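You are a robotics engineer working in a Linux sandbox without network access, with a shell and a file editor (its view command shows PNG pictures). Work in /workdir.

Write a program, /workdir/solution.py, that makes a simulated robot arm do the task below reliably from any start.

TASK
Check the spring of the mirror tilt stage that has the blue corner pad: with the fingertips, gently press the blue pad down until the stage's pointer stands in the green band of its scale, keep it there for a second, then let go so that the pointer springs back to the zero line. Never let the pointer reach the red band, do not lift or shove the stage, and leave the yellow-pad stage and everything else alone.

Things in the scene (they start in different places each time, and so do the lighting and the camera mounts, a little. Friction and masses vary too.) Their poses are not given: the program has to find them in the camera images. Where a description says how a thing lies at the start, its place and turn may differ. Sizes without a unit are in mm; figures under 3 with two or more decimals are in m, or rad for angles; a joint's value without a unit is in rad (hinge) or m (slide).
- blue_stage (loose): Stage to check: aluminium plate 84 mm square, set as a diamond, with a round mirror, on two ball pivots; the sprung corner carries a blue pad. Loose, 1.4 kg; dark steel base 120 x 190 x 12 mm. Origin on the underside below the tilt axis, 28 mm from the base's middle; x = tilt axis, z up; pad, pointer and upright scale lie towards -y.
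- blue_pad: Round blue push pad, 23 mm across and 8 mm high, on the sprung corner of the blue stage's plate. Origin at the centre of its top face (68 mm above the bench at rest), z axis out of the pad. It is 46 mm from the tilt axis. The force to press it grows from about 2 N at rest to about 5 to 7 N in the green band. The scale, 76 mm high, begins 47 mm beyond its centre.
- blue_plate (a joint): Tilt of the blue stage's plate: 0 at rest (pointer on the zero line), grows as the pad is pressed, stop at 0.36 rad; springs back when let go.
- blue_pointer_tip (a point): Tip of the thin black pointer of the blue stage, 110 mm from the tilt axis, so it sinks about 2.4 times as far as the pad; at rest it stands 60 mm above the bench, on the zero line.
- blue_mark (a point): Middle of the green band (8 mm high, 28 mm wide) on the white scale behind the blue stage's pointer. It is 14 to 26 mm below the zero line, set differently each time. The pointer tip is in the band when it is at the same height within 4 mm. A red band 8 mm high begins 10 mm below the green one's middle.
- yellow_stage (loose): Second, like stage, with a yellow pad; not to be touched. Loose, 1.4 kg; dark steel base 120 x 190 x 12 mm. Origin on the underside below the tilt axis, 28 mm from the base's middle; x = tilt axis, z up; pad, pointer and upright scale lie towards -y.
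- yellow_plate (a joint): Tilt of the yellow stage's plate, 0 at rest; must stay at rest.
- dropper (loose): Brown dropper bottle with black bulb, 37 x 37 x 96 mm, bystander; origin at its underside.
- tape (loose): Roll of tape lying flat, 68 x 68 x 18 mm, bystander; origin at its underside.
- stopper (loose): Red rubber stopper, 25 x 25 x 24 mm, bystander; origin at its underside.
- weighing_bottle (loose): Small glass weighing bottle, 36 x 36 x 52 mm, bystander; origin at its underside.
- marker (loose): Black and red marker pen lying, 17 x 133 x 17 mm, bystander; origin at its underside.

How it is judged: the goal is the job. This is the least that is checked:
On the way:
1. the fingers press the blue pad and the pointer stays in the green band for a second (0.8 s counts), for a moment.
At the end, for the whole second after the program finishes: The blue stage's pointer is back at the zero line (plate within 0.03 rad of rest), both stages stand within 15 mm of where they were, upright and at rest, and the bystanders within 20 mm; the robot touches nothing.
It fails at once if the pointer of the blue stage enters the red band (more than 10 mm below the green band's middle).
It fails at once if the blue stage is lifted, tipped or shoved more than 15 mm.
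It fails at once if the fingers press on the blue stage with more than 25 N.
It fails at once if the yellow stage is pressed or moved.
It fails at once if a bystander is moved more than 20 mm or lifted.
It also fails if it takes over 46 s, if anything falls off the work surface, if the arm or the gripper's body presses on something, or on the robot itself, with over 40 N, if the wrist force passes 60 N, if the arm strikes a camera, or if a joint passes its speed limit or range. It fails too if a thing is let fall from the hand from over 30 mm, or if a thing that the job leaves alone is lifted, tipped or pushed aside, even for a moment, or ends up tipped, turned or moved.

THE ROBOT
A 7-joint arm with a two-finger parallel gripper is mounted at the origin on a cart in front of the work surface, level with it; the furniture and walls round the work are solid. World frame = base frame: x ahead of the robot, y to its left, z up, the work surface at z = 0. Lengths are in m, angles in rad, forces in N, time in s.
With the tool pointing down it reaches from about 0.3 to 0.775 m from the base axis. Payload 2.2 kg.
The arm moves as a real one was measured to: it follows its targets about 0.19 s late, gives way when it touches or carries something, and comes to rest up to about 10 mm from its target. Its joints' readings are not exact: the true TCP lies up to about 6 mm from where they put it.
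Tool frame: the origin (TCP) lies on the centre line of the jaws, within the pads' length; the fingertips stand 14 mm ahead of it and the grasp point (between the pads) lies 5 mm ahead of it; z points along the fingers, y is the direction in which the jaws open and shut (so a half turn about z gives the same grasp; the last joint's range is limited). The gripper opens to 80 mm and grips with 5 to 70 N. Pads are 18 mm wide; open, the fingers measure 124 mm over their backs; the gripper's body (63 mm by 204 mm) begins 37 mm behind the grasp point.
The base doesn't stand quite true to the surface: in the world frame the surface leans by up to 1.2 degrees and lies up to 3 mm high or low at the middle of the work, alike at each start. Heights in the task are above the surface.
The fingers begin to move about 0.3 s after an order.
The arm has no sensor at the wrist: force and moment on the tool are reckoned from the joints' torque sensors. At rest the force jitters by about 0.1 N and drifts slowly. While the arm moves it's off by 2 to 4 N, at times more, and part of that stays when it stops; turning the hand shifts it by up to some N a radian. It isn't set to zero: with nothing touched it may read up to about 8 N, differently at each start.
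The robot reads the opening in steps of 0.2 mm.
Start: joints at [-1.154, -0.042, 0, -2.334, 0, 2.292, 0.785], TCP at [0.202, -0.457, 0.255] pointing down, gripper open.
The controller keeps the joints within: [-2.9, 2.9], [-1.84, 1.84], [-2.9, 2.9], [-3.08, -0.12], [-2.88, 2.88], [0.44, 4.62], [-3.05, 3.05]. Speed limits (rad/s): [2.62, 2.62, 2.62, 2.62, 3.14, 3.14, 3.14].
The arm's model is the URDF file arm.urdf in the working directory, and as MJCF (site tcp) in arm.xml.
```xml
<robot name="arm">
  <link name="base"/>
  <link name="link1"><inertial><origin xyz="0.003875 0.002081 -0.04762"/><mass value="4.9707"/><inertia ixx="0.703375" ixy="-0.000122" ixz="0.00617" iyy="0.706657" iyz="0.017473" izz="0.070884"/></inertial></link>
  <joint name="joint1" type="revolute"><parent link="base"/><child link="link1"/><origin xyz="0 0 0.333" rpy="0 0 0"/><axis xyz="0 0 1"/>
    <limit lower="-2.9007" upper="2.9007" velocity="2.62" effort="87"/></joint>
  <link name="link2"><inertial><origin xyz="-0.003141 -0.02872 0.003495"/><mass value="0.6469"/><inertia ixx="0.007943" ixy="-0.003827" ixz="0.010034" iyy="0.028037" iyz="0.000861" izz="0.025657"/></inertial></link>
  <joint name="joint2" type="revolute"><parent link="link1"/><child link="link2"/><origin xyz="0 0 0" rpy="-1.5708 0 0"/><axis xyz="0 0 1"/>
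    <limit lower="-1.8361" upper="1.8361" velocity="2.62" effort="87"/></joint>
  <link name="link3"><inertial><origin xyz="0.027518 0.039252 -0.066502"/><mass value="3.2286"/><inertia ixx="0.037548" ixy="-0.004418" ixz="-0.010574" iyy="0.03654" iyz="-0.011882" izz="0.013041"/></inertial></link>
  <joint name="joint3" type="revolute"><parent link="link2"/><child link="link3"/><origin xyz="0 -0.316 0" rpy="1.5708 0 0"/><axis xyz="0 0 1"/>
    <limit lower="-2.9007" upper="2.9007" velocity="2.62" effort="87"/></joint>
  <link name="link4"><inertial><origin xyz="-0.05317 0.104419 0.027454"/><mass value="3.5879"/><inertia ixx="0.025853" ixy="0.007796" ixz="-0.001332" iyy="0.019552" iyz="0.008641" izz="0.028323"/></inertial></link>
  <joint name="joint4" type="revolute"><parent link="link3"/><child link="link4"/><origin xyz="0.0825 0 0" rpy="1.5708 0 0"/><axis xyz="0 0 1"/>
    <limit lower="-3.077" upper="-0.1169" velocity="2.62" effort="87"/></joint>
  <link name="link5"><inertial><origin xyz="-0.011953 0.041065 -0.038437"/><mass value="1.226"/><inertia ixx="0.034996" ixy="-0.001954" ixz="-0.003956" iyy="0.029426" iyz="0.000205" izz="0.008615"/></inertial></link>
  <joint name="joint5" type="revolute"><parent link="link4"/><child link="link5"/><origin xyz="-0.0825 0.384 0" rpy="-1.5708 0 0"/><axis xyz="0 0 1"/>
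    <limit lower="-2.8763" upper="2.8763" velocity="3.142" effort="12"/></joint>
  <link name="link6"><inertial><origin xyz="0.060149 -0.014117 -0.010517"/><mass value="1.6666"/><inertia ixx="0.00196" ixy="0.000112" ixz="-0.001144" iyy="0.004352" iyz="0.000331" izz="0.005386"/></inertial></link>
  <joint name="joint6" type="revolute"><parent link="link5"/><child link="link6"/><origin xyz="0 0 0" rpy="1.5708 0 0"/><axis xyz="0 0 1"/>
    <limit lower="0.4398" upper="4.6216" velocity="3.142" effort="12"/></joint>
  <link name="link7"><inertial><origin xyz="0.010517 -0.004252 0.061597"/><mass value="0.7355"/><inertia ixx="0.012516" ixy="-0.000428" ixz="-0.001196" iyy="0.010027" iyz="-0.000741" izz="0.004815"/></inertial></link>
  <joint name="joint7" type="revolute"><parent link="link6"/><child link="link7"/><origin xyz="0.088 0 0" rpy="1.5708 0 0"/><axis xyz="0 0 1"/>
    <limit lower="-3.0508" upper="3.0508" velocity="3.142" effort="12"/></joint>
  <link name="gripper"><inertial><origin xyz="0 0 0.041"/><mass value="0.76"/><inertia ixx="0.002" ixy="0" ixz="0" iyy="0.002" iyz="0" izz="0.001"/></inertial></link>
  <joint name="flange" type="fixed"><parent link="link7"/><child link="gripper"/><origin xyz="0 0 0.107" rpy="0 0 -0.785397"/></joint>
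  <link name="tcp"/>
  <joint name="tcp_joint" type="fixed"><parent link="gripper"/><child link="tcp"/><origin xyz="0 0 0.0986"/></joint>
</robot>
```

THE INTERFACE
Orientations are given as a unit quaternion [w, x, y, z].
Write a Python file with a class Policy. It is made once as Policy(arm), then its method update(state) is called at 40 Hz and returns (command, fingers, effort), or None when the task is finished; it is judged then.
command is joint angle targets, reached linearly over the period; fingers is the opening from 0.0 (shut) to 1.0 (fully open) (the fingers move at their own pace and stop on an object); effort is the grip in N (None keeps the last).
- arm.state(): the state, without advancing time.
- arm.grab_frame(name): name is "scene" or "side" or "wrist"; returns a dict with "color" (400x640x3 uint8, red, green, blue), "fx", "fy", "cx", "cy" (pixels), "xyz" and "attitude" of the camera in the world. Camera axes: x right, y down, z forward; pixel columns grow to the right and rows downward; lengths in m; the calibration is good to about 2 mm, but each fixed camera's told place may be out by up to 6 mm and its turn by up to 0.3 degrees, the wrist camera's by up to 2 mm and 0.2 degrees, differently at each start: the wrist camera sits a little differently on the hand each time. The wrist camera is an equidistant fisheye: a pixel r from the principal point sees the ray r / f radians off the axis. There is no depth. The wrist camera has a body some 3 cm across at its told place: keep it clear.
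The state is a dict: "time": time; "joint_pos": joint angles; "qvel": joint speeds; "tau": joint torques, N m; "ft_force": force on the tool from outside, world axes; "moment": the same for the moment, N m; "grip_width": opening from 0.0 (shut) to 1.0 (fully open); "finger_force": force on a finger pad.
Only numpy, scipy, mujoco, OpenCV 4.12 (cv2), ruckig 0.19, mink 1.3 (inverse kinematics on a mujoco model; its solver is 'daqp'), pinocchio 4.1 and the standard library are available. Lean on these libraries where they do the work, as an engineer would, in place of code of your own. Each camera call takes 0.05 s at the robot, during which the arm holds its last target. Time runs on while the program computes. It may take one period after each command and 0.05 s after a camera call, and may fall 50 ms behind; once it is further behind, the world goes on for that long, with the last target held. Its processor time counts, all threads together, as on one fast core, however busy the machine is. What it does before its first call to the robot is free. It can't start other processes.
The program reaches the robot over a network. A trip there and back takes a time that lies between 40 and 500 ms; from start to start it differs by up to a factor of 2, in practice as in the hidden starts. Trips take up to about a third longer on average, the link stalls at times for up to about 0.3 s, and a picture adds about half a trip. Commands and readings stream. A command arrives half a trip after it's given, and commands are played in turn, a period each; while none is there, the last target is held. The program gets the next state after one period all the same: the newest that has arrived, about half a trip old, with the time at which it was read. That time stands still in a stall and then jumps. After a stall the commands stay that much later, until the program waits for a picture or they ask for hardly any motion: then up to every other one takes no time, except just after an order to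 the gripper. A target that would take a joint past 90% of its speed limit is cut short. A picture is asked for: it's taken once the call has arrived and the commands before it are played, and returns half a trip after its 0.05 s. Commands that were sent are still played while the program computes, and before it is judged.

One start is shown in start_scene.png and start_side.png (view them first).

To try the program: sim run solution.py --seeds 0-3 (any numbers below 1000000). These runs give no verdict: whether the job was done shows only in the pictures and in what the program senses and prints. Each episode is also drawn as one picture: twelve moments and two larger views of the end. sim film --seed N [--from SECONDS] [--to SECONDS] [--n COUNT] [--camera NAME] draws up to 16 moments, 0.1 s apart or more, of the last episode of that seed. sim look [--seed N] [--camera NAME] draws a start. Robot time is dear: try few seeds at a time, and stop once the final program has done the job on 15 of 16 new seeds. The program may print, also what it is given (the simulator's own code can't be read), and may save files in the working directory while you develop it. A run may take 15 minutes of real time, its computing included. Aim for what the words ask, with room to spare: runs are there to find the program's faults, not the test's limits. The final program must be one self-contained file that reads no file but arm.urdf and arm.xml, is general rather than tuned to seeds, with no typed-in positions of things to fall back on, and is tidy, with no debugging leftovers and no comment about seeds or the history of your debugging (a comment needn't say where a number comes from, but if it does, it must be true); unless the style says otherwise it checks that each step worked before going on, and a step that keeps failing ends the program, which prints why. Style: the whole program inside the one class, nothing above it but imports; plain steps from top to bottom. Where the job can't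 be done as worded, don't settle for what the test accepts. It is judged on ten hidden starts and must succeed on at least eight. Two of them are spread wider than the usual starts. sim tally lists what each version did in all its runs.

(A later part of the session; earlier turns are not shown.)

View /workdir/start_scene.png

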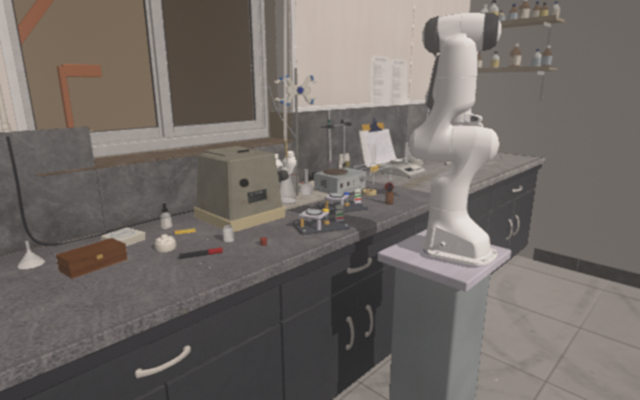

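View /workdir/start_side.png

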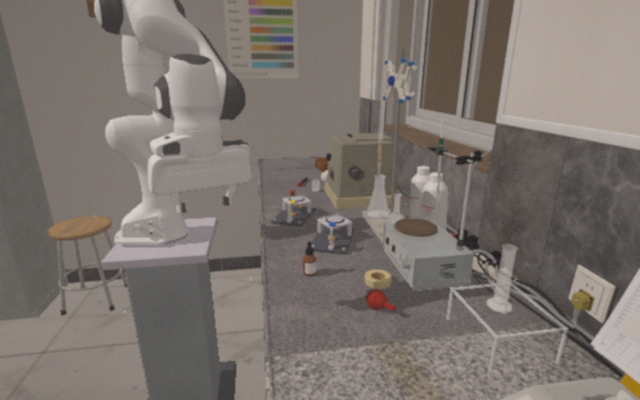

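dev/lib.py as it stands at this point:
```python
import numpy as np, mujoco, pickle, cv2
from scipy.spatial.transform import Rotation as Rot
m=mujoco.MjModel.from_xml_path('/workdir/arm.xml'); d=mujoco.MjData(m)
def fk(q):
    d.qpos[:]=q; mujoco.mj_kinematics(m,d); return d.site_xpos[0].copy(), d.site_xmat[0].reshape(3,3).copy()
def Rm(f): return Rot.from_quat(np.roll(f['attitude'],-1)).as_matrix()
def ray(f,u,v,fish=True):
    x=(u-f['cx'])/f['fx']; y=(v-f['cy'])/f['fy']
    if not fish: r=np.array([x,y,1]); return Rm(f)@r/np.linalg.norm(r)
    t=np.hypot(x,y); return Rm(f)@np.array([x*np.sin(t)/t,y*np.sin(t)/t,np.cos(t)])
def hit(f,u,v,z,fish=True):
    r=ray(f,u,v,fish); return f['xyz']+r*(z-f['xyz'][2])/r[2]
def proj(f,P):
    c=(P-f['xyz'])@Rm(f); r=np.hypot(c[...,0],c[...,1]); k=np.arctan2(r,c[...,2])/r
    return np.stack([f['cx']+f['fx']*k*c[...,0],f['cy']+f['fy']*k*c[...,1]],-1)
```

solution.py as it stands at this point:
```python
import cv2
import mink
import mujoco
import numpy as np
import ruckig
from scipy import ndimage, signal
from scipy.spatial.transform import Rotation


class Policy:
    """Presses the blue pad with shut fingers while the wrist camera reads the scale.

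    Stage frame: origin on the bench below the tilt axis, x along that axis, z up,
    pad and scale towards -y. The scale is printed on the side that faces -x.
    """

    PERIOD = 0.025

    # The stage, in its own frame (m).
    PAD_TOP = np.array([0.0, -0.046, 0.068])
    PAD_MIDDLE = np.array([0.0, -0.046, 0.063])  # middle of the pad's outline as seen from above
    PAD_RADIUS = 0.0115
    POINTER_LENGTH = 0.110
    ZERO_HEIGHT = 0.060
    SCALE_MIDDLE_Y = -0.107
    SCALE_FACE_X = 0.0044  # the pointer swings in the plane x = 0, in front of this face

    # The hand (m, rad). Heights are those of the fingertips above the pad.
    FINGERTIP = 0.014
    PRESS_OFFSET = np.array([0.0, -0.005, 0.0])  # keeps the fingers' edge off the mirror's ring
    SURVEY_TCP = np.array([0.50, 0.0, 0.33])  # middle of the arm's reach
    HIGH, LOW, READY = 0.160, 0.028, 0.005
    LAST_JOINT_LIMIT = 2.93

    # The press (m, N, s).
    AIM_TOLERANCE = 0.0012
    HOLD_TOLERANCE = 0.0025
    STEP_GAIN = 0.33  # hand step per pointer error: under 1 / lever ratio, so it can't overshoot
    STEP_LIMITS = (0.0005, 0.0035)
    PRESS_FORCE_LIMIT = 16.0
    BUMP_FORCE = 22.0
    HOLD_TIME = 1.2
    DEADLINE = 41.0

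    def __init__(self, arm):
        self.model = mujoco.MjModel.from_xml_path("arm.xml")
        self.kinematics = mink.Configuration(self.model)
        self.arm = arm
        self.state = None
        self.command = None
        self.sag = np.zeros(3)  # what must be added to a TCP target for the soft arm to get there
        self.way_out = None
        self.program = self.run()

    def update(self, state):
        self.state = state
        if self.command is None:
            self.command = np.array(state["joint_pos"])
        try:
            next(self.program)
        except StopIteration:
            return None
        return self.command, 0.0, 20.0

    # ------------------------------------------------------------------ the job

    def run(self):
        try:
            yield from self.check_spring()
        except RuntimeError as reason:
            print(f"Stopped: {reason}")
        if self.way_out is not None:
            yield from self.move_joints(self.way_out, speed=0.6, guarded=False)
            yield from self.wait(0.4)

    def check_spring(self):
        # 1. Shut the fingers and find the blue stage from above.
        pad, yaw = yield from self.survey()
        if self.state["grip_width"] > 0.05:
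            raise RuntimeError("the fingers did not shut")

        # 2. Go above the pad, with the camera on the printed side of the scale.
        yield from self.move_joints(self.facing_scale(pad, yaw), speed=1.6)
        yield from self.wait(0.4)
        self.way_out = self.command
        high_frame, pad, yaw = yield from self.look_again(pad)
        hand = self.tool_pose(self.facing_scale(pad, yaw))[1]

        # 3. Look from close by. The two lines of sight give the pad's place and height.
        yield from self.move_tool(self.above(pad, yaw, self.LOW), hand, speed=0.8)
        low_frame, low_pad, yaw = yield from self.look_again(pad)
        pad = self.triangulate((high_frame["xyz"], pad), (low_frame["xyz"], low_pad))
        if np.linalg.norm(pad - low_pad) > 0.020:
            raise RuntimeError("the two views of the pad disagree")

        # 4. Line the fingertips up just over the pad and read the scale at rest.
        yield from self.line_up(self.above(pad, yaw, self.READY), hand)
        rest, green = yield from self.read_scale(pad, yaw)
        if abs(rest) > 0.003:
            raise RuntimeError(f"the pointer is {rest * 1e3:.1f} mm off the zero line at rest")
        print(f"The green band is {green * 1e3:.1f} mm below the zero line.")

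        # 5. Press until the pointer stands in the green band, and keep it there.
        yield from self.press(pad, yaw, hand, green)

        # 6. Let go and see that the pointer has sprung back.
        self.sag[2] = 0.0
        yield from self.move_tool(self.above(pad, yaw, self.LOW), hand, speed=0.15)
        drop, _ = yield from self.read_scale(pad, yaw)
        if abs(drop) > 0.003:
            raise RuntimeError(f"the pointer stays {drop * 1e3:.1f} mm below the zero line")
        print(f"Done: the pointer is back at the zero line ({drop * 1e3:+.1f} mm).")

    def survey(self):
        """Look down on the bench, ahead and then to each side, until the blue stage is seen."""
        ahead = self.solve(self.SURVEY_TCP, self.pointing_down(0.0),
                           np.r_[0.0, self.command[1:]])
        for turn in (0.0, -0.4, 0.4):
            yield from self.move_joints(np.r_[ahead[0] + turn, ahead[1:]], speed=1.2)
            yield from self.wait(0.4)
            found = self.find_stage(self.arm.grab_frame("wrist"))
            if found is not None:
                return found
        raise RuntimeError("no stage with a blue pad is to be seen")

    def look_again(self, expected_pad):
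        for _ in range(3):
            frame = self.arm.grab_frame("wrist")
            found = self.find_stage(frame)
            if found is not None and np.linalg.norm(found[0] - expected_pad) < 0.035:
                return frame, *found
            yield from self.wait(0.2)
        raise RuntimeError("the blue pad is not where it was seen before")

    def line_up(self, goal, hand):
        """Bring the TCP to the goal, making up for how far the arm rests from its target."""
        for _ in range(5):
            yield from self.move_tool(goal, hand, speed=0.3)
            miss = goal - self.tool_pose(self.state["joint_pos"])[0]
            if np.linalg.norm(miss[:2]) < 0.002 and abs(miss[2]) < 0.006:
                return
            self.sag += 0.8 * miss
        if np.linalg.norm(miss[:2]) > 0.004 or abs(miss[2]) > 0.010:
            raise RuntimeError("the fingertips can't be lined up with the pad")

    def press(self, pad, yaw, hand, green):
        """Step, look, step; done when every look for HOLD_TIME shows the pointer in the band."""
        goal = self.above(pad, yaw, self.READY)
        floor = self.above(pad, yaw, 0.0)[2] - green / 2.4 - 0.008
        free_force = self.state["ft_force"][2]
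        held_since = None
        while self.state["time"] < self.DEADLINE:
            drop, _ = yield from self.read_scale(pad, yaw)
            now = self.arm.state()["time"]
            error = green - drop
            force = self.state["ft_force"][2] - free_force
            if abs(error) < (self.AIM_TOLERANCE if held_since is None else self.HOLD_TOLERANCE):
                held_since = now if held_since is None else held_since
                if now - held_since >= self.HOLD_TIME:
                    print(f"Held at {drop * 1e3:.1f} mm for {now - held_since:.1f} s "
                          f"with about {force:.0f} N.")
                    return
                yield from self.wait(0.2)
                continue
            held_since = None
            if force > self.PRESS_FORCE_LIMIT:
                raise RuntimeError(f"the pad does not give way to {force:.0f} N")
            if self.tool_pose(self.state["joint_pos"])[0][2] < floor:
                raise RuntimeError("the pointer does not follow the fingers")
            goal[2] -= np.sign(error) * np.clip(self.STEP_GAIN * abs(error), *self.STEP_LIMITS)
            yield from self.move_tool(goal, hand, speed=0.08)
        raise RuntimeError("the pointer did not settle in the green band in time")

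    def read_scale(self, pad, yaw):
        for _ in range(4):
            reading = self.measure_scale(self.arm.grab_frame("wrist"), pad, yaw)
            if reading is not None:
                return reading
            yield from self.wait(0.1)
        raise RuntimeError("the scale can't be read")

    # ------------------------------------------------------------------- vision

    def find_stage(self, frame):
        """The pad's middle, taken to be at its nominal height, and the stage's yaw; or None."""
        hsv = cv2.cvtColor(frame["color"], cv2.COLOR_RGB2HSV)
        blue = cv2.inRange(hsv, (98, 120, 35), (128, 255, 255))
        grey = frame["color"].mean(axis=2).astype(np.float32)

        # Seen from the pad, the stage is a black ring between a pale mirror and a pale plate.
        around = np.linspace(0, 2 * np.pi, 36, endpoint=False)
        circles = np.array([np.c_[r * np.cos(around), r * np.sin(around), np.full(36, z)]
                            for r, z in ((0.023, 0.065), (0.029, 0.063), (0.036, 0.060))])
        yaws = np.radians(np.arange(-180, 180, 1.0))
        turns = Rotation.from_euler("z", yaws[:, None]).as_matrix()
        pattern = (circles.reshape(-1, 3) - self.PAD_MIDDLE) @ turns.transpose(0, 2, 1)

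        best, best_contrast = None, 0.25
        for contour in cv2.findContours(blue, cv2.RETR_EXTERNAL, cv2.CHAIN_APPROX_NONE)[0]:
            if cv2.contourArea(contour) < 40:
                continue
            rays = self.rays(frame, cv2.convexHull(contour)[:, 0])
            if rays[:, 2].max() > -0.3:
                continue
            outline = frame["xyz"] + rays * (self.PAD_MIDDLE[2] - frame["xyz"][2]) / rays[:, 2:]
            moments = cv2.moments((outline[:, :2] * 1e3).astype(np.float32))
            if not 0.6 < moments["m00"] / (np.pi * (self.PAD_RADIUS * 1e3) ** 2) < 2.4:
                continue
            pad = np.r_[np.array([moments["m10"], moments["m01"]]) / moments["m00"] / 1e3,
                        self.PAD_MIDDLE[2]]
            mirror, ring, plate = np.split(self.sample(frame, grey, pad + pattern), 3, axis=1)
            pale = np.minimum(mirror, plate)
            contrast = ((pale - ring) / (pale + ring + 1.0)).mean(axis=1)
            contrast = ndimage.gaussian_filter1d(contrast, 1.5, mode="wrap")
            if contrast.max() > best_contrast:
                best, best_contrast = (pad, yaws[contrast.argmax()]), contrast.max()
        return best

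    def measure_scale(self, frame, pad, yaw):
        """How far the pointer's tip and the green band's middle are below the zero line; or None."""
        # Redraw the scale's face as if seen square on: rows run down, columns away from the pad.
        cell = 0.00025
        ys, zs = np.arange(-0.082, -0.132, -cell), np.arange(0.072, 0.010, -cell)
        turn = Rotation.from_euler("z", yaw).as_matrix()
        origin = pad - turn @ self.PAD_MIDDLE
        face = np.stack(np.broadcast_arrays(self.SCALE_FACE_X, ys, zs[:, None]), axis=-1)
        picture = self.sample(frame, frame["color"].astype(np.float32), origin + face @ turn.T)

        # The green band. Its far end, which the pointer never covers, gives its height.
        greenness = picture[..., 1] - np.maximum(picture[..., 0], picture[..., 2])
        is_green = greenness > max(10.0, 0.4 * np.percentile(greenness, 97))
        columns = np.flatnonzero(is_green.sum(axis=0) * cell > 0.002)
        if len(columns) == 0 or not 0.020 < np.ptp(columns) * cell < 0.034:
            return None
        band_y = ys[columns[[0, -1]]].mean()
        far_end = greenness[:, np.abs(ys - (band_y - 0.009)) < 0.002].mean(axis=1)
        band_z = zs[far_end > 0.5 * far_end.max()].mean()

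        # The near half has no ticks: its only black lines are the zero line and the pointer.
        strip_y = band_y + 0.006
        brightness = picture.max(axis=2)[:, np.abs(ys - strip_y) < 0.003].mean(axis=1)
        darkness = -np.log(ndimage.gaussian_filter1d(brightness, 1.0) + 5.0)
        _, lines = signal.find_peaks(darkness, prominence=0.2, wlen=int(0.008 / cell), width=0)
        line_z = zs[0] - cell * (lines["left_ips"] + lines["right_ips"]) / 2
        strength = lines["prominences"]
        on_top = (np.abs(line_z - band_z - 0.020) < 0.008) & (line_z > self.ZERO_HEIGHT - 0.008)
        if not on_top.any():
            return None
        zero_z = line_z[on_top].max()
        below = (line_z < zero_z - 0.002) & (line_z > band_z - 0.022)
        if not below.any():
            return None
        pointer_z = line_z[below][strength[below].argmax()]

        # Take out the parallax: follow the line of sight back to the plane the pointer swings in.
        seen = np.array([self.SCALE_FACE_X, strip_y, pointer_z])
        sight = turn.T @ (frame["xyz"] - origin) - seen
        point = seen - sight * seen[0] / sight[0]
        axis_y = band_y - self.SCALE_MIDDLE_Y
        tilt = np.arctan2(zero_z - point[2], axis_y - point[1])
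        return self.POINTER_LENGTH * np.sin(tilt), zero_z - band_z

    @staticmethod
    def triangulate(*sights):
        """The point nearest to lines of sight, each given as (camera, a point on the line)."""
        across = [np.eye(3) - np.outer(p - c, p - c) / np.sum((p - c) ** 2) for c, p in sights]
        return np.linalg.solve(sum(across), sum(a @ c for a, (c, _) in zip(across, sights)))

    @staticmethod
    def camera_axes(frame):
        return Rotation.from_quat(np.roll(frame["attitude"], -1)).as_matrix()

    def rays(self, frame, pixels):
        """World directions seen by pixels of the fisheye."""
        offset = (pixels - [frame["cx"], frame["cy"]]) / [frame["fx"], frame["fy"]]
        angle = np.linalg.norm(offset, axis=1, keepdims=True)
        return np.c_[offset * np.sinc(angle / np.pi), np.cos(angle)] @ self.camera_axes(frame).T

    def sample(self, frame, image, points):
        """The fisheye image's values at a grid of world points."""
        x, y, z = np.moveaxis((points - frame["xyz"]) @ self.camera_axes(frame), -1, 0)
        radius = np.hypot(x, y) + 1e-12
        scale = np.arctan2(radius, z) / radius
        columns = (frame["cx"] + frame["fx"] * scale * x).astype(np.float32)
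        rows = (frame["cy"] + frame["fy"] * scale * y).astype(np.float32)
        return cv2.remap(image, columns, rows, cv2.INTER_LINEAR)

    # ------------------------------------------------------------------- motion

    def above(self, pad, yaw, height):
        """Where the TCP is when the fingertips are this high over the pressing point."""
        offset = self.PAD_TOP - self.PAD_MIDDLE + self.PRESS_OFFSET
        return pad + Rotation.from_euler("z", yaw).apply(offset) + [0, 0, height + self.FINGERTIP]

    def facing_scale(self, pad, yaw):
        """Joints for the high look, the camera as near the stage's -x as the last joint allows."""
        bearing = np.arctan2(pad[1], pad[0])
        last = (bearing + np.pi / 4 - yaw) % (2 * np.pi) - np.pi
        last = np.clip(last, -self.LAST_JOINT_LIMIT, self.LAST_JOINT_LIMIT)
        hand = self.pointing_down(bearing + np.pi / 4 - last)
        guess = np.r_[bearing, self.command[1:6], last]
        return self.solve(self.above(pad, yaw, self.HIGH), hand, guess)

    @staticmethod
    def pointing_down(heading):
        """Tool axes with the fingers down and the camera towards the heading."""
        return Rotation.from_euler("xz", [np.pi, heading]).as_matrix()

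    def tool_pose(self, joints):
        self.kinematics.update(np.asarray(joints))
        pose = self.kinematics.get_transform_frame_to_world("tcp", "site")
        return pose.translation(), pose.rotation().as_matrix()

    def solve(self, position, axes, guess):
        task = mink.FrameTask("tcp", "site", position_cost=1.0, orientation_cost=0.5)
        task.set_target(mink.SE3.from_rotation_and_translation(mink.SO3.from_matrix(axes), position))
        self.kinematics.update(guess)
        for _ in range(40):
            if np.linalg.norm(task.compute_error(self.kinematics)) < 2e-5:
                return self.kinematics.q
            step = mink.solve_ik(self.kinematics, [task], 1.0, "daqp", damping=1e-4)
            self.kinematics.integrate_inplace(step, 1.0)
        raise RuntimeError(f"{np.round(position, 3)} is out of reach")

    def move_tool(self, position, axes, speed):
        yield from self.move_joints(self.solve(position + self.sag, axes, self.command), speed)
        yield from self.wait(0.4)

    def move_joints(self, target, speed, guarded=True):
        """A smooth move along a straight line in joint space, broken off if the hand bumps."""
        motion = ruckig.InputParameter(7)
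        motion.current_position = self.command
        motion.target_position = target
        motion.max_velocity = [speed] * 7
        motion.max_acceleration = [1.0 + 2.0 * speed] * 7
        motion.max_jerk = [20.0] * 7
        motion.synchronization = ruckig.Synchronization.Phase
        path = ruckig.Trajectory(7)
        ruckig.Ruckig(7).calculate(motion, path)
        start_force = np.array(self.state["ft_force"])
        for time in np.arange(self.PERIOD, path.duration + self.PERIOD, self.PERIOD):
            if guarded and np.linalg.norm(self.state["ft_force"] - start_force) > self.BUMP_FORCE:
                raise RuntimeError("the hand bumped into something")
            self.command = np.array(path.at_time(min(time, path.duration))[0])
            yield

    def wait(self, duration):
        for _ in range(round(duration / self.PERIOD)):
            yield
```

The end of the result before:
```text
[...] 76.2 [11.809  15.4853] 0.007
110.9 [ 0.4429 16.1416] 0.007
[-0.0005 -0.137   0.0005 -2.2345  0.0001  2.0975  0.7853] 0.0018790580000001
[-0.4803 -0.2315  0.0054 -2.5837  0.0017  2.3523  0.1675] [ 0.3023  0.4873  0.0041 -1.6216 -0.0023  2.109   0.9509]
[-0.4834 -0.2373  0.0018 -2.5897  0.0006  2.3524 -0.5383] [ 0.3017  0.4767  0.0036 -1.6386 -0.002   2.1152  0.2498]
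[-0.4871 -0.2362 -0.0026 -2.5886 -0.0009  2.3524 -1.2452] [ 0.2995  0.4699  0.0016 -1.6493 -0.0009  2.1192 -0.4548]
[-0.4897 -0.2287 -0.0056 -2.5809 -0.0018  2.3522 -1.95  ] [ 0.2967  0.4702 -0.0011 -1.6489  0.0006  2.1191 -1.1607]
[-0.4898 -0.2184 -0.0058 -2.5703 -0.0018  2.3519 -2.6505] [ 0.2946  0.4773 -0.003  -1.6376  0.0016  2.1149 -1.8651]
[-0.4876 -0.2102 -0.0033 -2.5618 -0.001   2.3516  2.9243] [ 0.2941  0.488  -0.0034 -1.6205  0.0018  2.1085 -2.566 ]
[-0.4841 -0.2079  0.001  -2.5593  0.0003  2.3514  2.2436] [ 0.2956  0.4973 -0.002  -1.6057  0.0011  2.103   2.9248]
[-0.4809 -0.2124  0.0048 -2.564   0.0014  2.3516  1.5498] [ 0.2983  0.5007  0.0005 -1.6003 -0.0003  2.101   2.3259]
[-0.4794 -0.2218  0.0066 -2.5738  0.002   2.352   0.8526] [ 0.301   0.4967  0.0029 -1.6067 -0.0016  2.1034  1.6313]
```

```bash
cd /workdir; python - <<'E'
s=open('solution.py').read()
s=s.replace("""        self.way_out = self.command
        high_frame, pad, yaw = yield from self.look_again(pad)
        hand = self.tool_pose(self.facing_scale(pad, yaw))[1]
""","""        self.way_out = self.command
        hand = self.tool_pose(self.command)[1]
        high_frame, pad, yaw = yield from self.look_again(pad)
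""")
open('solution.py','w').write(s)
E
cat > dev/tail.py <<'E'

import pickle
Base=Policy
class Arm:
    def __init__(s,a): s.a=a; s.fr=[]
    def state(s): return s.a.state()
    def grab_frame(s,n):
        f=s.a.grab_frame(n); s.fr.append((n,f,s.a.state())); return f
class Policy(Base):
    def __init__(s,arm): super().__init__(Arm(arm)); s.log=[]; s.reads=[]; s.tag=0
    def find_stage(s,f):
        r=super().find_stage(f); print('find',s.state['time'],r and (np.round(r[0]*1e3,1),round(r[1],2)))
        if r and not s.tag: s.tag=int(r[0][0]*1e4)
        return r
    def measure_scale(s,f,pad,yaw):
        r=super().measure_scale(f,pad,yaw); st=s.arm.fr[-1][2]; s.reads.append((len(s.arm.fr)-1,pad,yaw,r))
        rel=Rotation.from_euler('z',-yaw).apply(s.tool_pose(st['joint_pos'])[0]-s.above(pad,yaw,0))
        print(round(st['time'],2),r and np.round(np.array(r)*1e3,1),np.round(rel*1e3,1),np.round(st['ft_force'],1)); return r
    def update(s,st):
        r=super().update(st); s.log.append((dict(st),s.command))
        if r is None: print('tag',s.tag); pickle.dump((s.arm.fr,s.log,s.reads),open(f'dev/r_{s.tag}.pkl','wb'))
        return r
E
cat solution.py dev/tail.py > dev/logged.py; sim run dev/logged.py --seeds 0-3
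```

```text
seed 0: ran (21.81 s)
  peaks (forces smoothed over 0.04 s; joint_speed as a share of its limit): {'wrist_N': 11.08, 'joint_speed': 0.5}
  printed:
    find 1.8583 (array([447.1, 201.3,  63. ]), np.float64(-1.34))
    find 3.8917 (array([453.9, 205.4,  63. ]), np.float64(-1.33))
    find 5.3583 (array([453.3, 205.4,  63. ]), np.float64(-1.33))
    7.31 [-0.1 26.2] [-0.3 -1.6  7.6] [-1.3 -5.  -4.9]
    The green band is 26.2 mm below the zero line.
    7.49 [-0.1 26.2] [-0.3 -1.6  7.6] [-1.3 -5.1 -4.9]
    8.34 [-0.  26.3] [-0.4 -1.5  3.9] [-0.9 -5.6 -3.7]
    9.18 [-0.2 26.2] [-0.4 -1.5  0.5] [-1.8 -6.3 -4.3]
    10.03 [ 0.5 26.2] [-0.4 -1.5 -1.8] [-3.7 -8.7 -1.1]
    10.86 [ 1.2 26.4] [-0.4 -1.6 -2. ] [-3.1 -7.5 -0.8]
    11.7 [ 6.5 26.2] [-0.4 -2.2 -4. ] [-5.4 -6.3 -0.9]
    12.54 [12.1 26.2] [-0.4 -2.7 -6.1] [-6.1 -5.6  0.9]
    13.38 [18.1 26.3] [-0.4 -3.2 -8.2] [-5.7 -6.9  3. ]
    14.22 [22.2 26.1] [-0.4 -3.5 -9.9] [-7.  -5.9  4.1]
    14.99 [24.  26.2] [ -0.4  -3.6 -10.6] [-6.8 -6.3  3.5]
    15.73 [25.  26.3] [ -0.4  -3.7 -11.1] [-7.2 -7.   3.3]
    16.12 [25.  26.4] [ -0.4  -3.7 -11.1] [-7.2 -6.9  3.2]
    16.52 [25.  26.3] [ -0.4  -3.7 -11.1] [-7.4 -6.9  3.4]
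    16.91 [25.  26.3] [ -0.4  -3.7 -11.1] [-7.2 -6.9  3.3]
    17.28 [25.  26.3] [ -0.4  -3.7 -11.1] [-7.2 -6.8  3.3]
    Held at 25.0 mm for 1.6 s with about 8 N.
    19.05 [-0.1 26.7] [-1.9  7.5 25.9] [-0.6 -6.2 -6.6]
    Done: the pointer is back at the zero line (-0.1 mm).
    tag 4471
seed 1: ran (20.89 s)
  peaks (forces smoothed over 0.04 s; joint_speed as a share of its limit): {'wrist_N': 5.76, 'joint_speed': 0.51}
  printed:
    find 1.8667 (array([538.6, -80.7,  63. ]), np.float64(1.12))
    find 4.1833 (array([537.9, -80.4,  63. ]), np.float64(1.17))
    find 5.5583 (array([536.2, -79.3,  63. ]), np.float64(1.19))
    6.68 [ 0.2 15.7] [0.8 1.5 7.9] [-0.7 -3.4 -1. ]
    The green band is 15.7 mm below the zero line.
    6.83 [ 0.1 15.7] [0.8 1.5 7.9] [-0.7 -3.3 -0.8]
    7.62 [ 0.1 15.7] [0.8 1.5 6.1] [-3.  -3.6 -0.4]
    8.43 [ 0.1 15.6] [0.7 1.9 2.3] [-2.3 -3.6  0.3]
    9.22 [ 0.1 15.5] [ 0.7  2.1 -1.1] [-2.  -3.9 -0.6]
    10.03 [ 0.9 15.5] [ 0.7  2.  -2.7] [-2.9 -3.6  1.9]
    10.82 [ 4.  15.6] [ 0.7  1.6 -4.1] [-1.5 -3.2  2.3]
    11.62 [ 7.1 15.5] [ 0.7  1.3 -5.3] [-2. -5.  3.]
    12.38 [10.3 15.4] [ 0.7  0.9 -6.5] [-1.6 -5.7  4.1]
    13.12 [12.3 15.4] [ 0.6  0.7 -7.3] [-2.1 -4.9  4.7]
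    13.84 [13.5 15.3] [ 0.6  0.6 -7.8] [-1.8 -4.5  5. ]
    14.54 [14.1 15.4] [ 0.6  0.5 -8.2] [-1.8 -4.2  5.3]
    15.23 [14.8 15.4] [ 0.6  0.4 -8.4] [-2.3 -4.   5.5]
    15.64 [14.8 15.4] [ 0.6  0.4 -8.4] [-2.3 -4.1  5.2]
    15.98 [14.8 15.4] [ 0.6  0.4 -8.4] [-2.4 -4.   5.2]
    16.32 [14.8 15.4] [ 0.6  0.4 -8.4] [-2.4 -4.1  5.3]
    16.68 [14.8 15.4] [ 0.6  0.4 -8.4] [-2.6 -4.1  5.2]
    Held at 14.8 mm for 1.4 s with about 6 N.
    18.23 [ 0.3 16. ] [ 2.1 -5.6 25.6] [-3.4 -3.9 -1.5]
    Done: the pointer is back at the zero line (+0.3 mm).
    tag 5386
seed 2: ran (25.31 s)
  peaks (forces smoothed over 0.04 s; joint_speed as a share of its limit): {'wrist_N': 9.25, 'joint_speed': 0.51}
  printed:
    find 1.875 None
    find 3.325 None
    find 5.0667 (array([456.8, 178.1,  63. ]), np.float64(0.37))
    find 8.1917 (array([457.3, 183.2,  63. ]), np.float64(0.4))
    find 9.6167 (array([455.6, 183.4,  63. ]), np.float64(0.42))
    11.62 [ 0.4 23.2] [-0.3 -0.8  7.5] [-2.4 -2.5 -4. ]
    The green band is 23.2 mm below the zero line.
    11.76 [ 0.4 23.1] [-0.3 -0.9  7.5] [-2.1 -2.6 -3.8]
    12.56 [ 0.4 23. ] [-0.6 -0.8  4. ] [-1.  -2.3 -4.2]
    13.37 [ 0.9 23. ] [-0.5 -0.8  1.8] [-2.6 -3.7 -2. ]
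    14.17 [ 1.9 23.1] [-0.5 -0.9  1.4] [-1.4 -5.  -1.8]
    14.98 [ 6.7 23.1] [-0.5 -1.5 -0.4] [-1.4 -4.4 -0.2]
    15.78 [11.7 23.2] [-0.5 -2.  -2.3] [-2.1 -3.8  2.8]
    16.59 [17.  23.1] [-0.6 -2.5 -4.3] [-1.3 -5.2  2.5]
    17.4 [19.6 23.1] [-0.6 -2.8 -5.4] [-2.3 -5.6  2.1]
    18.14 [21.  23.1] [-0.6 -2.9 -6. ] [-2.8 -5.7  2.9]
    18.84 [21.9 23.1] [-0.6 -3.  -6.4] [-2.9 -5.5  3.1]
    19.55 [22.6 23. ] [-0.6 -3.  -6.7] [-2.9 -5.1  3.2]
    19.89 [22.6 23. ] [-0.6 -3.  -6.7] [-2.9 -5.1  3.1]
    20.23 [22.6 23. ] [-0.6 -3.  -6.7] [-2.8 -4.9  3. ]
    20.57 [22.5 23. ] [-0.6 -3.  -6.7] [-2.8 -5.1  3. ]
    20.93 [22.6 23. ] [-0.6 -3.  -6.7] [-2.9 -5.   3. ]
    Held at 22.6 mm for 1.4 s with about 6 N.
    22.57 [ 0.1 22.1] [ 8.3 -0.9 25.6] [-1.9 -2.7 -5.2]
    Done: the pointer is back at the zero line (+0.1 mm).
    tag 4568
seed 3: ran (21.07 s)
  peaks (forces smoothed over 0.04 s; joint_speed as a share of its limit): {'wrist_N': 8.11, 'joint_speed': 0.47}
  printed:
    find 1.875 (array([ 559.3, -203.6,   63. ]), np.float64(2.9))
    find 3.2667 (array([ 552.4, -204.2,   63. ]), np.float64(2.91))
    find 4.6333 (array([ 550.7, -203.3,   63. ]), np.float64(2.93))
    7.06 [-0.3 17. ] [ 0.3 -0.6  5.4] [-0.2  0.8  1.4]
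    The green band is 17.0 mm below the zero line.
    7.19 [-0.3 17.2] [ 0.2 -0.6  5.5] [-0.2  0.7  1.3]
    7.98 [-0.4 17. ] [ 0.3 -0.6  1.8] [1.  0.7 0.4]
    8.77 [-0.3 17. ] [ 0.2 -0.6 -1.7] [ 0.5  1.4 -0.7]
    9.56 [-0.3 16.9] [ 0.2 -0.6 -5.1] [-0.2  0.4  0.5]
    10.33 [ 0.3 16.8] [-0.  -0.6 -6. ] [-1.1  2.2  3.6]
    11.2 [ 1.6 16.6] [ 0.  -0.7 -6.6] [-0.3  2.5  4.3]
    11.98 [ 6.6 16.7] [-0.  -1.3 -8.4] [-0.9  3.2  4.5]
    12.78 [11.2 16.8] [ -0.1  -1.8 -10.1] [-1.3  3.5  5.6]
    13.52 [13.6 16.9] [ -0.1  -2.1 -11. ] [-1.4  3.7  6.2]
    14.22 [14.9 16.6] [ -0.1  -2.2 -11.6] [-1.2  4.4  6.8]
    14.93 [15.7 16.7] [ -0.1  -2.3 -11.9] [-2.6  5.   6.5]
    15.57 [16.3 16.6] [ -0.1  -2.4 -12.2] [-1.9  4.2  6.2]
    15.93 [16.4 16.6] [ -0.1  -2.4 -12.2] [-1.8  4.4  6.4]
    16.26 [16.4 16.6] [ -0.1  -2.4 -12.2] [-1.8  4.3  6.6]
    16.59 [16.4 16.6] [ -0.1  -2.4 -12.2] [-2.   4.4  6.5]
    16.93 [16.4 16.6] [ -0.1  -2.4 -12.2] [-1.9  4.4  6.5]
    Held at 16.4 mm for 1.4 s with about 5 N.
    18.47 [-0.2 17.3] [-9.8  1.1 26.9] [ 2.7 -1.9  0.5]
    Done: the pointer is back at the zero line (-0.2 mm).
    tag 5592
seed 0 drawn, picture: /workdir/pics/film_7_0.png
seed 1 drawn, picture: /workdir/pics/film_7_1.png
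seed 2 drawn, picture: /workdir/pics/film_7_2.png
seed 3 drawn, picture: /workdir/pics/film_7_3.png
4 run
```

```bash
cd /workdir; python -c "
import sys; sys.path.insert(0,'dev')
from lib import *
np.set_printoptions(precision=1,suppress=True,linewidth=170)
fr,log,rd=pickle.load(open('dev/r_4568.pkl','rb'))
ims=[fr[i][1]['color'][...,::-1] for i in (0,1,2,3,4,-2)]
cv2.imwrite('/tmp/a0.png',cv2.resize(np.vstack([np.hstack(ims[i:i+2]) for i in (0,2,4)]),None,fx=1.3,fy=1.3,interpolation=cv2.INTER_CUBIC))
for t in (4471,5592):
  fr,log,rd=pickle.load(open(f'dev/r_{t}.pkl','rb')); t0=fr[-2][2]['time']; p0=fk(fr[-2][2]['joint_pos'])[0]
  for st,q in [l for l in log if t0<l[0]['time']<t0+1.5][::3]: print(round(st['time'],2),(fk(st['joint_pos'])[0]-p0)*1e3,st['ft_force'])
"
```

View /tmp/a0.png

View /workdir/pics/film_7_2.png

```text
17.31 [-0. -0. -0.] [-7.4 -6.9  3.2]
17.39 [ 0. -0. -0.] [-7.1 -7.1  3.3]
17.47 [-0.  0. -0.] [-7.3 -7.2  3.3]
17.54 [ 0. -0.  0.] [-7.3 -7.2  3.4]
17.61 [-0.  0. -0.] [-7.5 -7.   3.2]
17.68 [0. 0. 0.] [-7.4 -7.2  3. ]
17.77 [0.2 0.1 0.3] [-9.4 -7.4  2.7]
17.85 [0.7 0.3 1.5] [-8.1 -7.   1.2]
17.92 [1.6 0.7 3.2] [-6.4 -8.   0.4]
17.99 [2.7 1.1 5.6] [-5.9 -8.1  1. ]
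18.07 [3.8 1.4 8. ] [-3.4 -6.2 -2.2]
18.14 [ 5.2  1.9 10.6] [-0.5 -5.6 -5.8]
18.22 [ 6.9  2.7 13.3] [-2.4 -6.9 -6.7]
18.29 [ 8.1  3.2 16. ] [ 0.5 -6.6 -6.3]
18.36 [ 8.7  3.5 18.8] [-1.5 -7.3 -6. ]
18.38 [ 8.8  3.5 19.6] [-1.3 -6.3 -5.4]
18.52 [ 9.4  3.7 27.1] [-0.8 -6.5 -4.8]
18.6 [ 9.9  3.9 31.5] [-0.8 -6.4 -6.2]
18.68 [10.3  4.1 34.4] [-1.1 -4.7 -6. ]
18.74 [10.5  4.2 36. ] [-2.5 -5.8 -6.6]
16.95 [-0. -0. -0.] [-2.   4.4  6.5]
17.02 [-0. -0. -0.] [-1.8  4.3  6.4]
17.1 [-0. -0. -0.] [-1.9  4.3  6.4]
17.18 [ 0. -0.  0.] [-2.3  4.7  6.3]
17.25 [ 0.1 -0.1  0.1] [-3.3  5.1  6.5]
17.32 [ 0.4 -0.2  0.3] [-4.1  3.6  6.2]
17.4 [ 0.8 -0.5  1.1] [-5.2  3.7  5.5]
17.48 [ 1.3 -1.2  2.9] [-2.6  2.   2.7]
17.55 [ 2.3 -2.4  5.5] [-0.2  1.1  0.3]
17.62 [ 4.1 -3.6  8.6] [ 0.5  0.1 -0. ]
17.7 [ 5.9 -4.3 12.1] [ 0.8  1.5 -0.4]
17.77 [ 6.9 -4.7 15.9] [ 0.6  0.3 -1.9]
17.85 [ 7.4 -4.9 20.4] [ 0.5  2.3 -0.9]
17.93 [ 7.7 -5.  25.4] [1.5 0.9 1. ]
18.0 [ 8.1 -5.1 30.5] [ 0.6  0.4 -0.5]
18.07 [ 8.4 -5.3 34.5] [ 0.9 -0.9 -0.8]
18.15 [ 8.7 -5.4 37.8] [ 2.2 -0.8  0.9]
18.23 [ 8.8 -5.4 39. ] [ 2.4 -1.5  1. ]
18.3 [ 8.8 -5.4 39.1] [ 2.6 -1.3  0.3]
```

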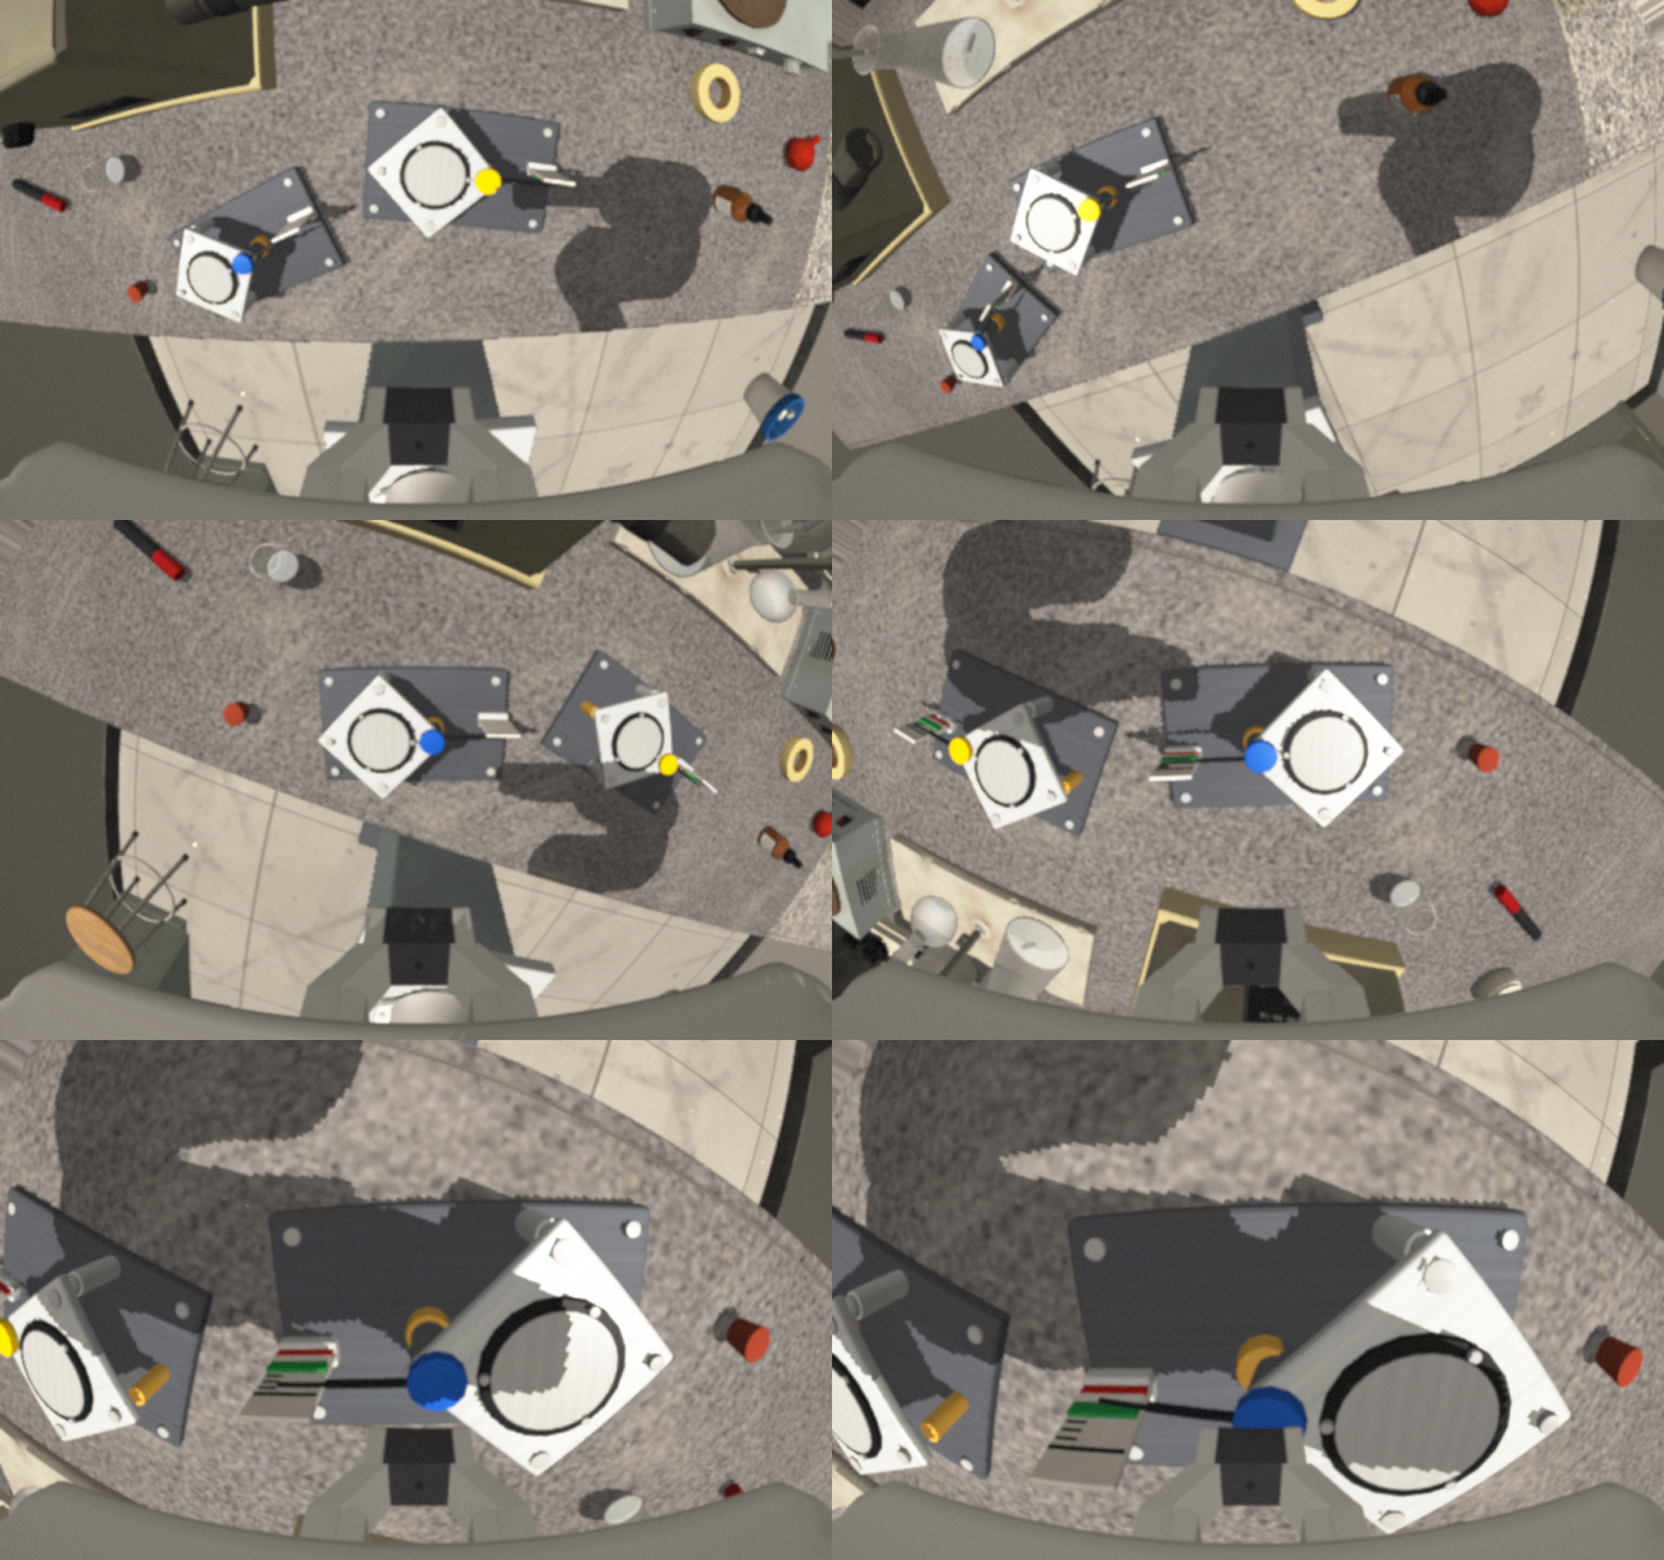

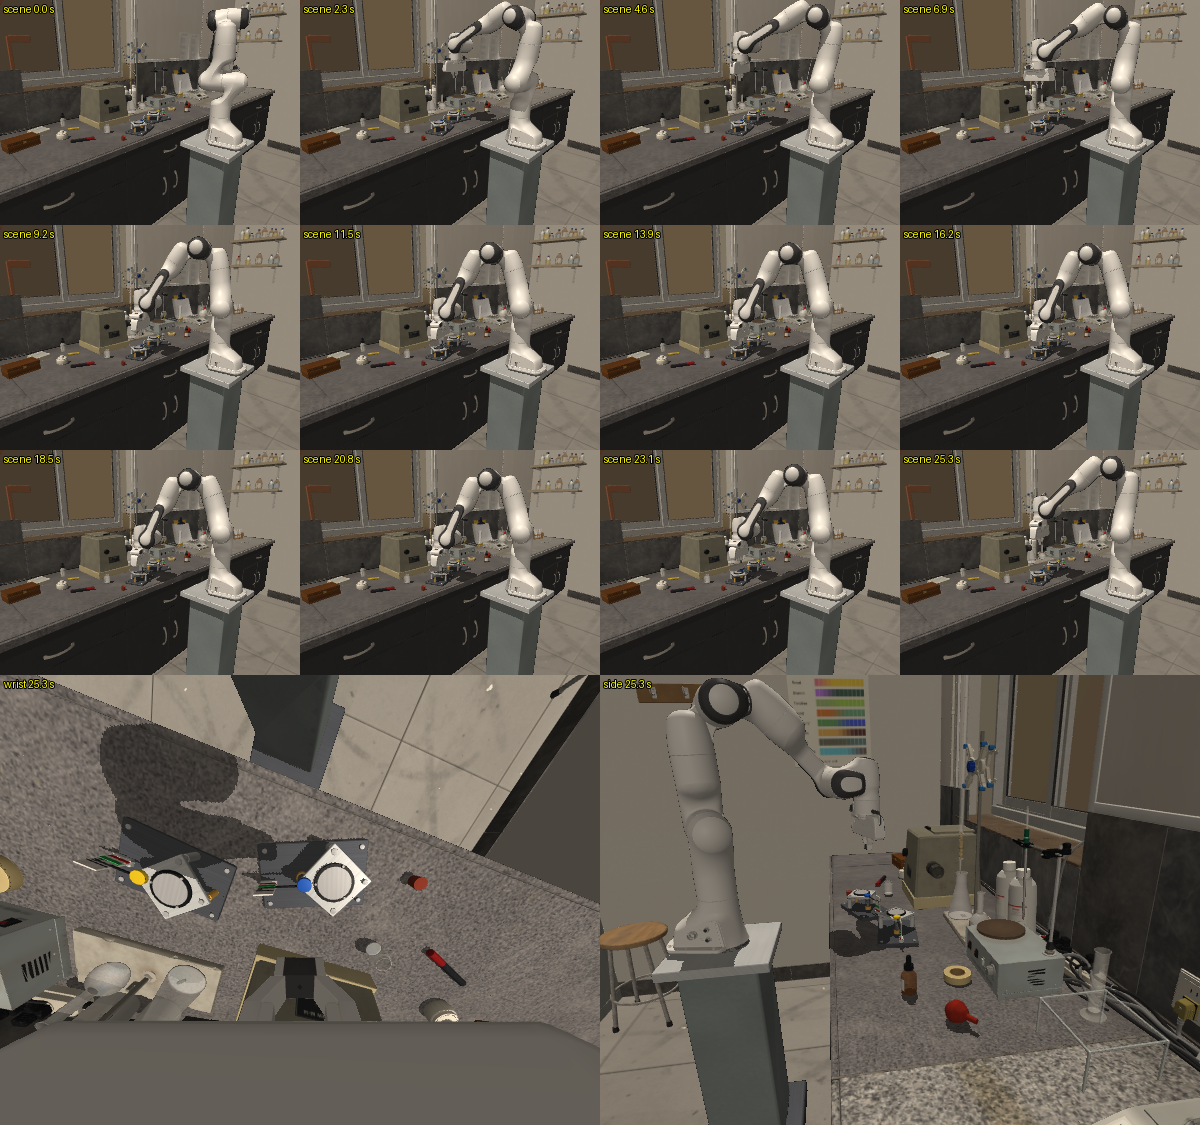

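```bash
cd /workdir; cat > dev/off2.py <<'E'
import sys,time,glob; sys.path.insert(0,'dev'); sys.path.insert(0,'.')
from lib import *
from solution import Policy
from scipy import ndimage
np.set_printoptions(precision=2,suppress=True,linewidth=170)
P=Policy(None)
a=np.linspace(0,2*np.pi,48,endpoint=False)
def score(f,pad,yaw,circ):
    grey=f['color'].mean(2).astype('f4')
    c=np.array([np.c_[r*np.cos(a),r*np.sin(a),0*a+z] for r,z in circ])-P.PAD_MIDDLE
    m,r,p=P.sample(f,grey,pad+c@Rot.from_euler('z',yaw).as_matrix().T); pale=np.minimum(m,p); return ((pale-r)/(pale+r+1)).mean()
for fn in sorted(glob.glob('dev/r_*.pkl')):
    fr,log,rd=pickle.load(open(fn,'rb'))
    z=np.array([(fk(fr[i][2]['joint_pos'])[0][2],r[0]) for i,_,_,r in rd[:-1] if r and r[0]>.003]); k=np.polyfit(z[:,1],z[:,0],1); true=k[1]-.019
    print(fn,'contact-based middle',round(true*1e3,1),'triang',round(rd[0][1][2]*1e3,1),'lever',round(-1/k[0],2))
    for j in (rd[0][0]-2,rd[0][0]-1):
        f=fr[j][1]; pad,yaw=P.find_stage(f)
        for circ in (((.023,.065),(.029,.063),(.036,.06)),((.025,.065),(.0295,.063),(.034,.06))):
            H=np.arange(.045,.08,.0005); Y=yaw+np.radians(np.arange(-3,3.1,1))
            S=np.array([[score(f,f['xyz']+(pad-f['xyz'])*(h-f['xyz'][2])/(pad[2]-f['xyz'][2]),y,circ) for y in Y] for h in H]).max(1)
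            w=np.maximum(S-.8*S.max(),0); print('   ',j,round((H@w/w.sum()-true)*1e3,1),round(S.max(),2))
fr,log,rd=pickle.load(open('dev/r_4568.pkl','rb'))
for j in (0,1,2):
  print(max(score(fr[j][1],np.array([.457+dx,.179+dy,.063]),y,((.023,.065),(.029,.063),(.036,.06))) for y in np.arange(.2,.6,.02) for dx in (-.002,0,.002) for dy in (-.002,0,.002)),max(score(fr[j][1],np.array([.457,.179,.063]),y,((.023,.065),(.029,.063),(.036,.06))) for y in np.arange(1,6,.02)))
E
python dev/off2.py
```

```text
dev/r_4471.pkl contact-based middle 61.3 triang 62.7 lever 2.61
    1 2.6 0.44
    1 1.0 0.36
    2 2.7 0.58
    2 2.4 0.52
dev/r_4568.pkl contact-based middle 61.1 triang 58.8 lever 2.51
    3 0.3 0.41
    3 -1.3 0.36
    4 0.1 0.53
    4 -0.0 0.5
dev/r_5386.pkl contact-based middle 61.9 triang 64.4 lever 2.52
    1 -0.8 0.34
    1 -2.6 0.26
    2 -1.3 0.38
    2 -1.5 0.35
dev/r_5592.pkl contact-based middle 62.4 triang 68.2 lever 2.58
    1 -0.2 0.42
    1 -1.9 0.32
    2 0.6 0.51
    2 0.2 0.47
0.29790846 -0.006940696
0.037746094 0.008450971
0.39377534 0.030433752
```

```bash
cd /workdir; python - <<'E'
s=open('solution.py').read()
def rep(a,b):
    global s
    assert s.count(a)==1,a
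    s=s.replace(a,b)
def between(a,b,new):
    global s
    i=s.index(a); j=s.index(b,i); s=s[:i]+new+s[j:]
rep("high_frame, pad, yaw = yield from self.look_again(pad)","pad, yaw = yield from self.look_again(pad)")
between("        # 3. Look from","        # 4. Line","""        # 3. Go down and measure the pad's place and height from close by.
        yield from self.move_tool(self.above(pad, yaw, self.LOW), hand, speed=0.8)
        pad, yaw = yield from self.look_again(pad)

""")
rep("                return frame, *found\n","                return self.range_pad(frame, *found), found[1]\n")
between("        grey = frame[\"color\"].mean","        for contour in","""        yaws = np.radians(np.arange(-180, 180, 1.0))
        best, best_contrast = None, 0.12
""")
between("            mirror, ring, plate = np.split","            if contrast.max()","""            contrast = self.ring_contrast(frame, pad[None], yaws)
            contrast = ndimage.gaussian_filter1d(contrast, 1.5, mode="wrap")
""")
rep("    def measure_scale(",'''    def range_pad(self, frame, pad, yaw):
        """Slide the pad along its line of sight to where the mirror's ring has the right size."""
        sight = (pad - frame["xyz"]) / (pad[2] - frame["xyz"][2])
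        pads = pad + np.arange(-0.020, 0.020, 0.0005)[:, None] * sight
        contrast = self.ring_contrast(frame, pads, np.array([yaw]))
        return pads[contrast >= contrast.max() - 0.15 * np.ptp(contrast)].mean(axis=0)

    def ring_contrast(self, frame, pads, yaws):
        """How well each guess puts a black ring between a pale mirror and a pale plate."""
        around = np.linspace(0, 2 * np.pi, 36, endpoint=False)
        circles = np.vstack([np.c_[r * np.cos(around), r * np.sin(around), np.full(36, z)]
                             for r, z in ((0.023, 0.065), (0.029, 0.063), (0.036, 0.060))])
        turns = Rotation.from_euler("z", yaws[:, None]).as_matrix()
        points = pads[:, None] + (circles - self.PAD_MIDDLE) @ turns.transpose(0, 2, 1)
        grey = cv2.cvtColor(frame["color"], cv2.COLOR_RGB2GRAY).astype(np.float32)
        mirror, ring, plate = np.split(self.sample(frame, grey, points), 3, axis=1)
        pale = np.minimum(mirror, plate)
        return ((pale - ring) / (pale + ring + 1.0)).mean(axis=1)

    def measure_scale(''')
between("    @staticmethod\n    def triangulate","    @staticmethod\n    def camera_axes","")
rep("        floor = self.above(pad, yaw, 0.0)[2] - green / 2.4 - 0.008\n","""        lowest_touch = self.above(pad, yaw, -0.010)[2]
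        touch = goal[2]
""")
rep("""            force = self.state["ft_force"][2] - free_force
""","""            force = self.state["ft_force"][2] - free_force
            height = self.tool_pose(self.state["joint_pos"])[0][2]
            if drop < 0.002:
                touch = height
""")
rep("if self.tool_pose(self.state[\"joint_pos\"])[0][2] < floor:","if touch < lowest_touch or touch - height > drop / self.LEVER + 0.005:")
rep("    POINTER_LENGTH = 0.110\n","    POINTER_LENGTH = 0.110\n    LEVER = 2.4  # how much further the pointer's tip sinks than the pad\n")
rep("""        if abs(rest) > 0.003:""","""        if abs(rest) > self.ZERO_TOLERANCE:""")
rep("""        if abs(drop) > 0.003:""","""        if abs(drop) > self.ZERO_TOLERANCE:""")
rep("if drop < 0.002:","if drop < self.ZERO_TOLERANCE:")
rep("    AIM_TOLERANCE = 0.0012\n","    ZERO_TOLERANCE = 0.002\n    AIM_TOLERANCE = 0.0012\n")
rep("hand step per pointer error: under 1 / lever ratio, so it can't overshoot","hand step per pointer error; under 1 / LEVER, so that steps fall short")
open('solution.py','w').write(s)
E
cat > dev/off3.py <<'E'
import sys,time,glob; sys.path.insert(0,'dev'); sys.path.insert(0,'.')
from lib import *
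from solution import Policy
np.set_printoptions(precision=2,suppress=True,linewidth=170)
P=Policy(None); o=P.ring_contrast; sc=[]
def rc(*a): r=o(*a); sc.append(round(float(r.max()),2)); return r
P.ring_contrast=rc
for fn in sorted(glob.glob('dev/r_*.pkl')):
    fr,log,rd=pickle.load(open(fn,'rb')); print(fn)
    for _,f,_ in [x for x in fr[:rd[0][0]] if x[0]=='wrist']:
        sc.clear(); r=P.find_stage(f); print('  ',list(sc),r and (P.range_pad(f,*r)*1e3,round(r[1],2)))
E
python dev/off3.py
```

```text
dev/r_4471.pkl
   [0.33] (array([447.43, 200.86,  63.75]), np.float64(-1.34))
   [0.43] (array([453.81, 205.79,  64.25]), np.float64(-1.33))
   [0.55] (array([453.21, 205.9 ,  63.75]), np.float64(-1.33))
dev/r_4568.pkl
   [0.19] (array([446.44, 182.85,  48.75]), np.float64(0.38))
   [0.07] None
   [0.38] (array([456.35, 177.78,  61.  ]), np.float64(0.37))
   [0.41] (array([457.68, 183.39,  61.5 ]), np.float64(0.4))
   [0.49] (array([456.52, 183.78,  61.5 ]), np.float64(0.42))
dev/r_5386.pkl
   [0.31] (array([538.3 , -81.24,  60.5 ]), np.float64(1.12))
   [0.33] (array([538.18, -79.8 ,  61.  ]), np.float64(1.17))
   [0.33] (array([536.73, -77.95,  60.75]), np.float64(1.19))
dev/r_5592.pkl
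   [0.32] (array([ 558.7 , -207.98,   55.5 ]), np.float64(2.9))
   [0.42] (array([ 552.06, -204.09,   62.  ]), np.float64(2.91))
   [0.51] (array([ 550.53, -203.24,   62.75]), np.float64(2.93))
```

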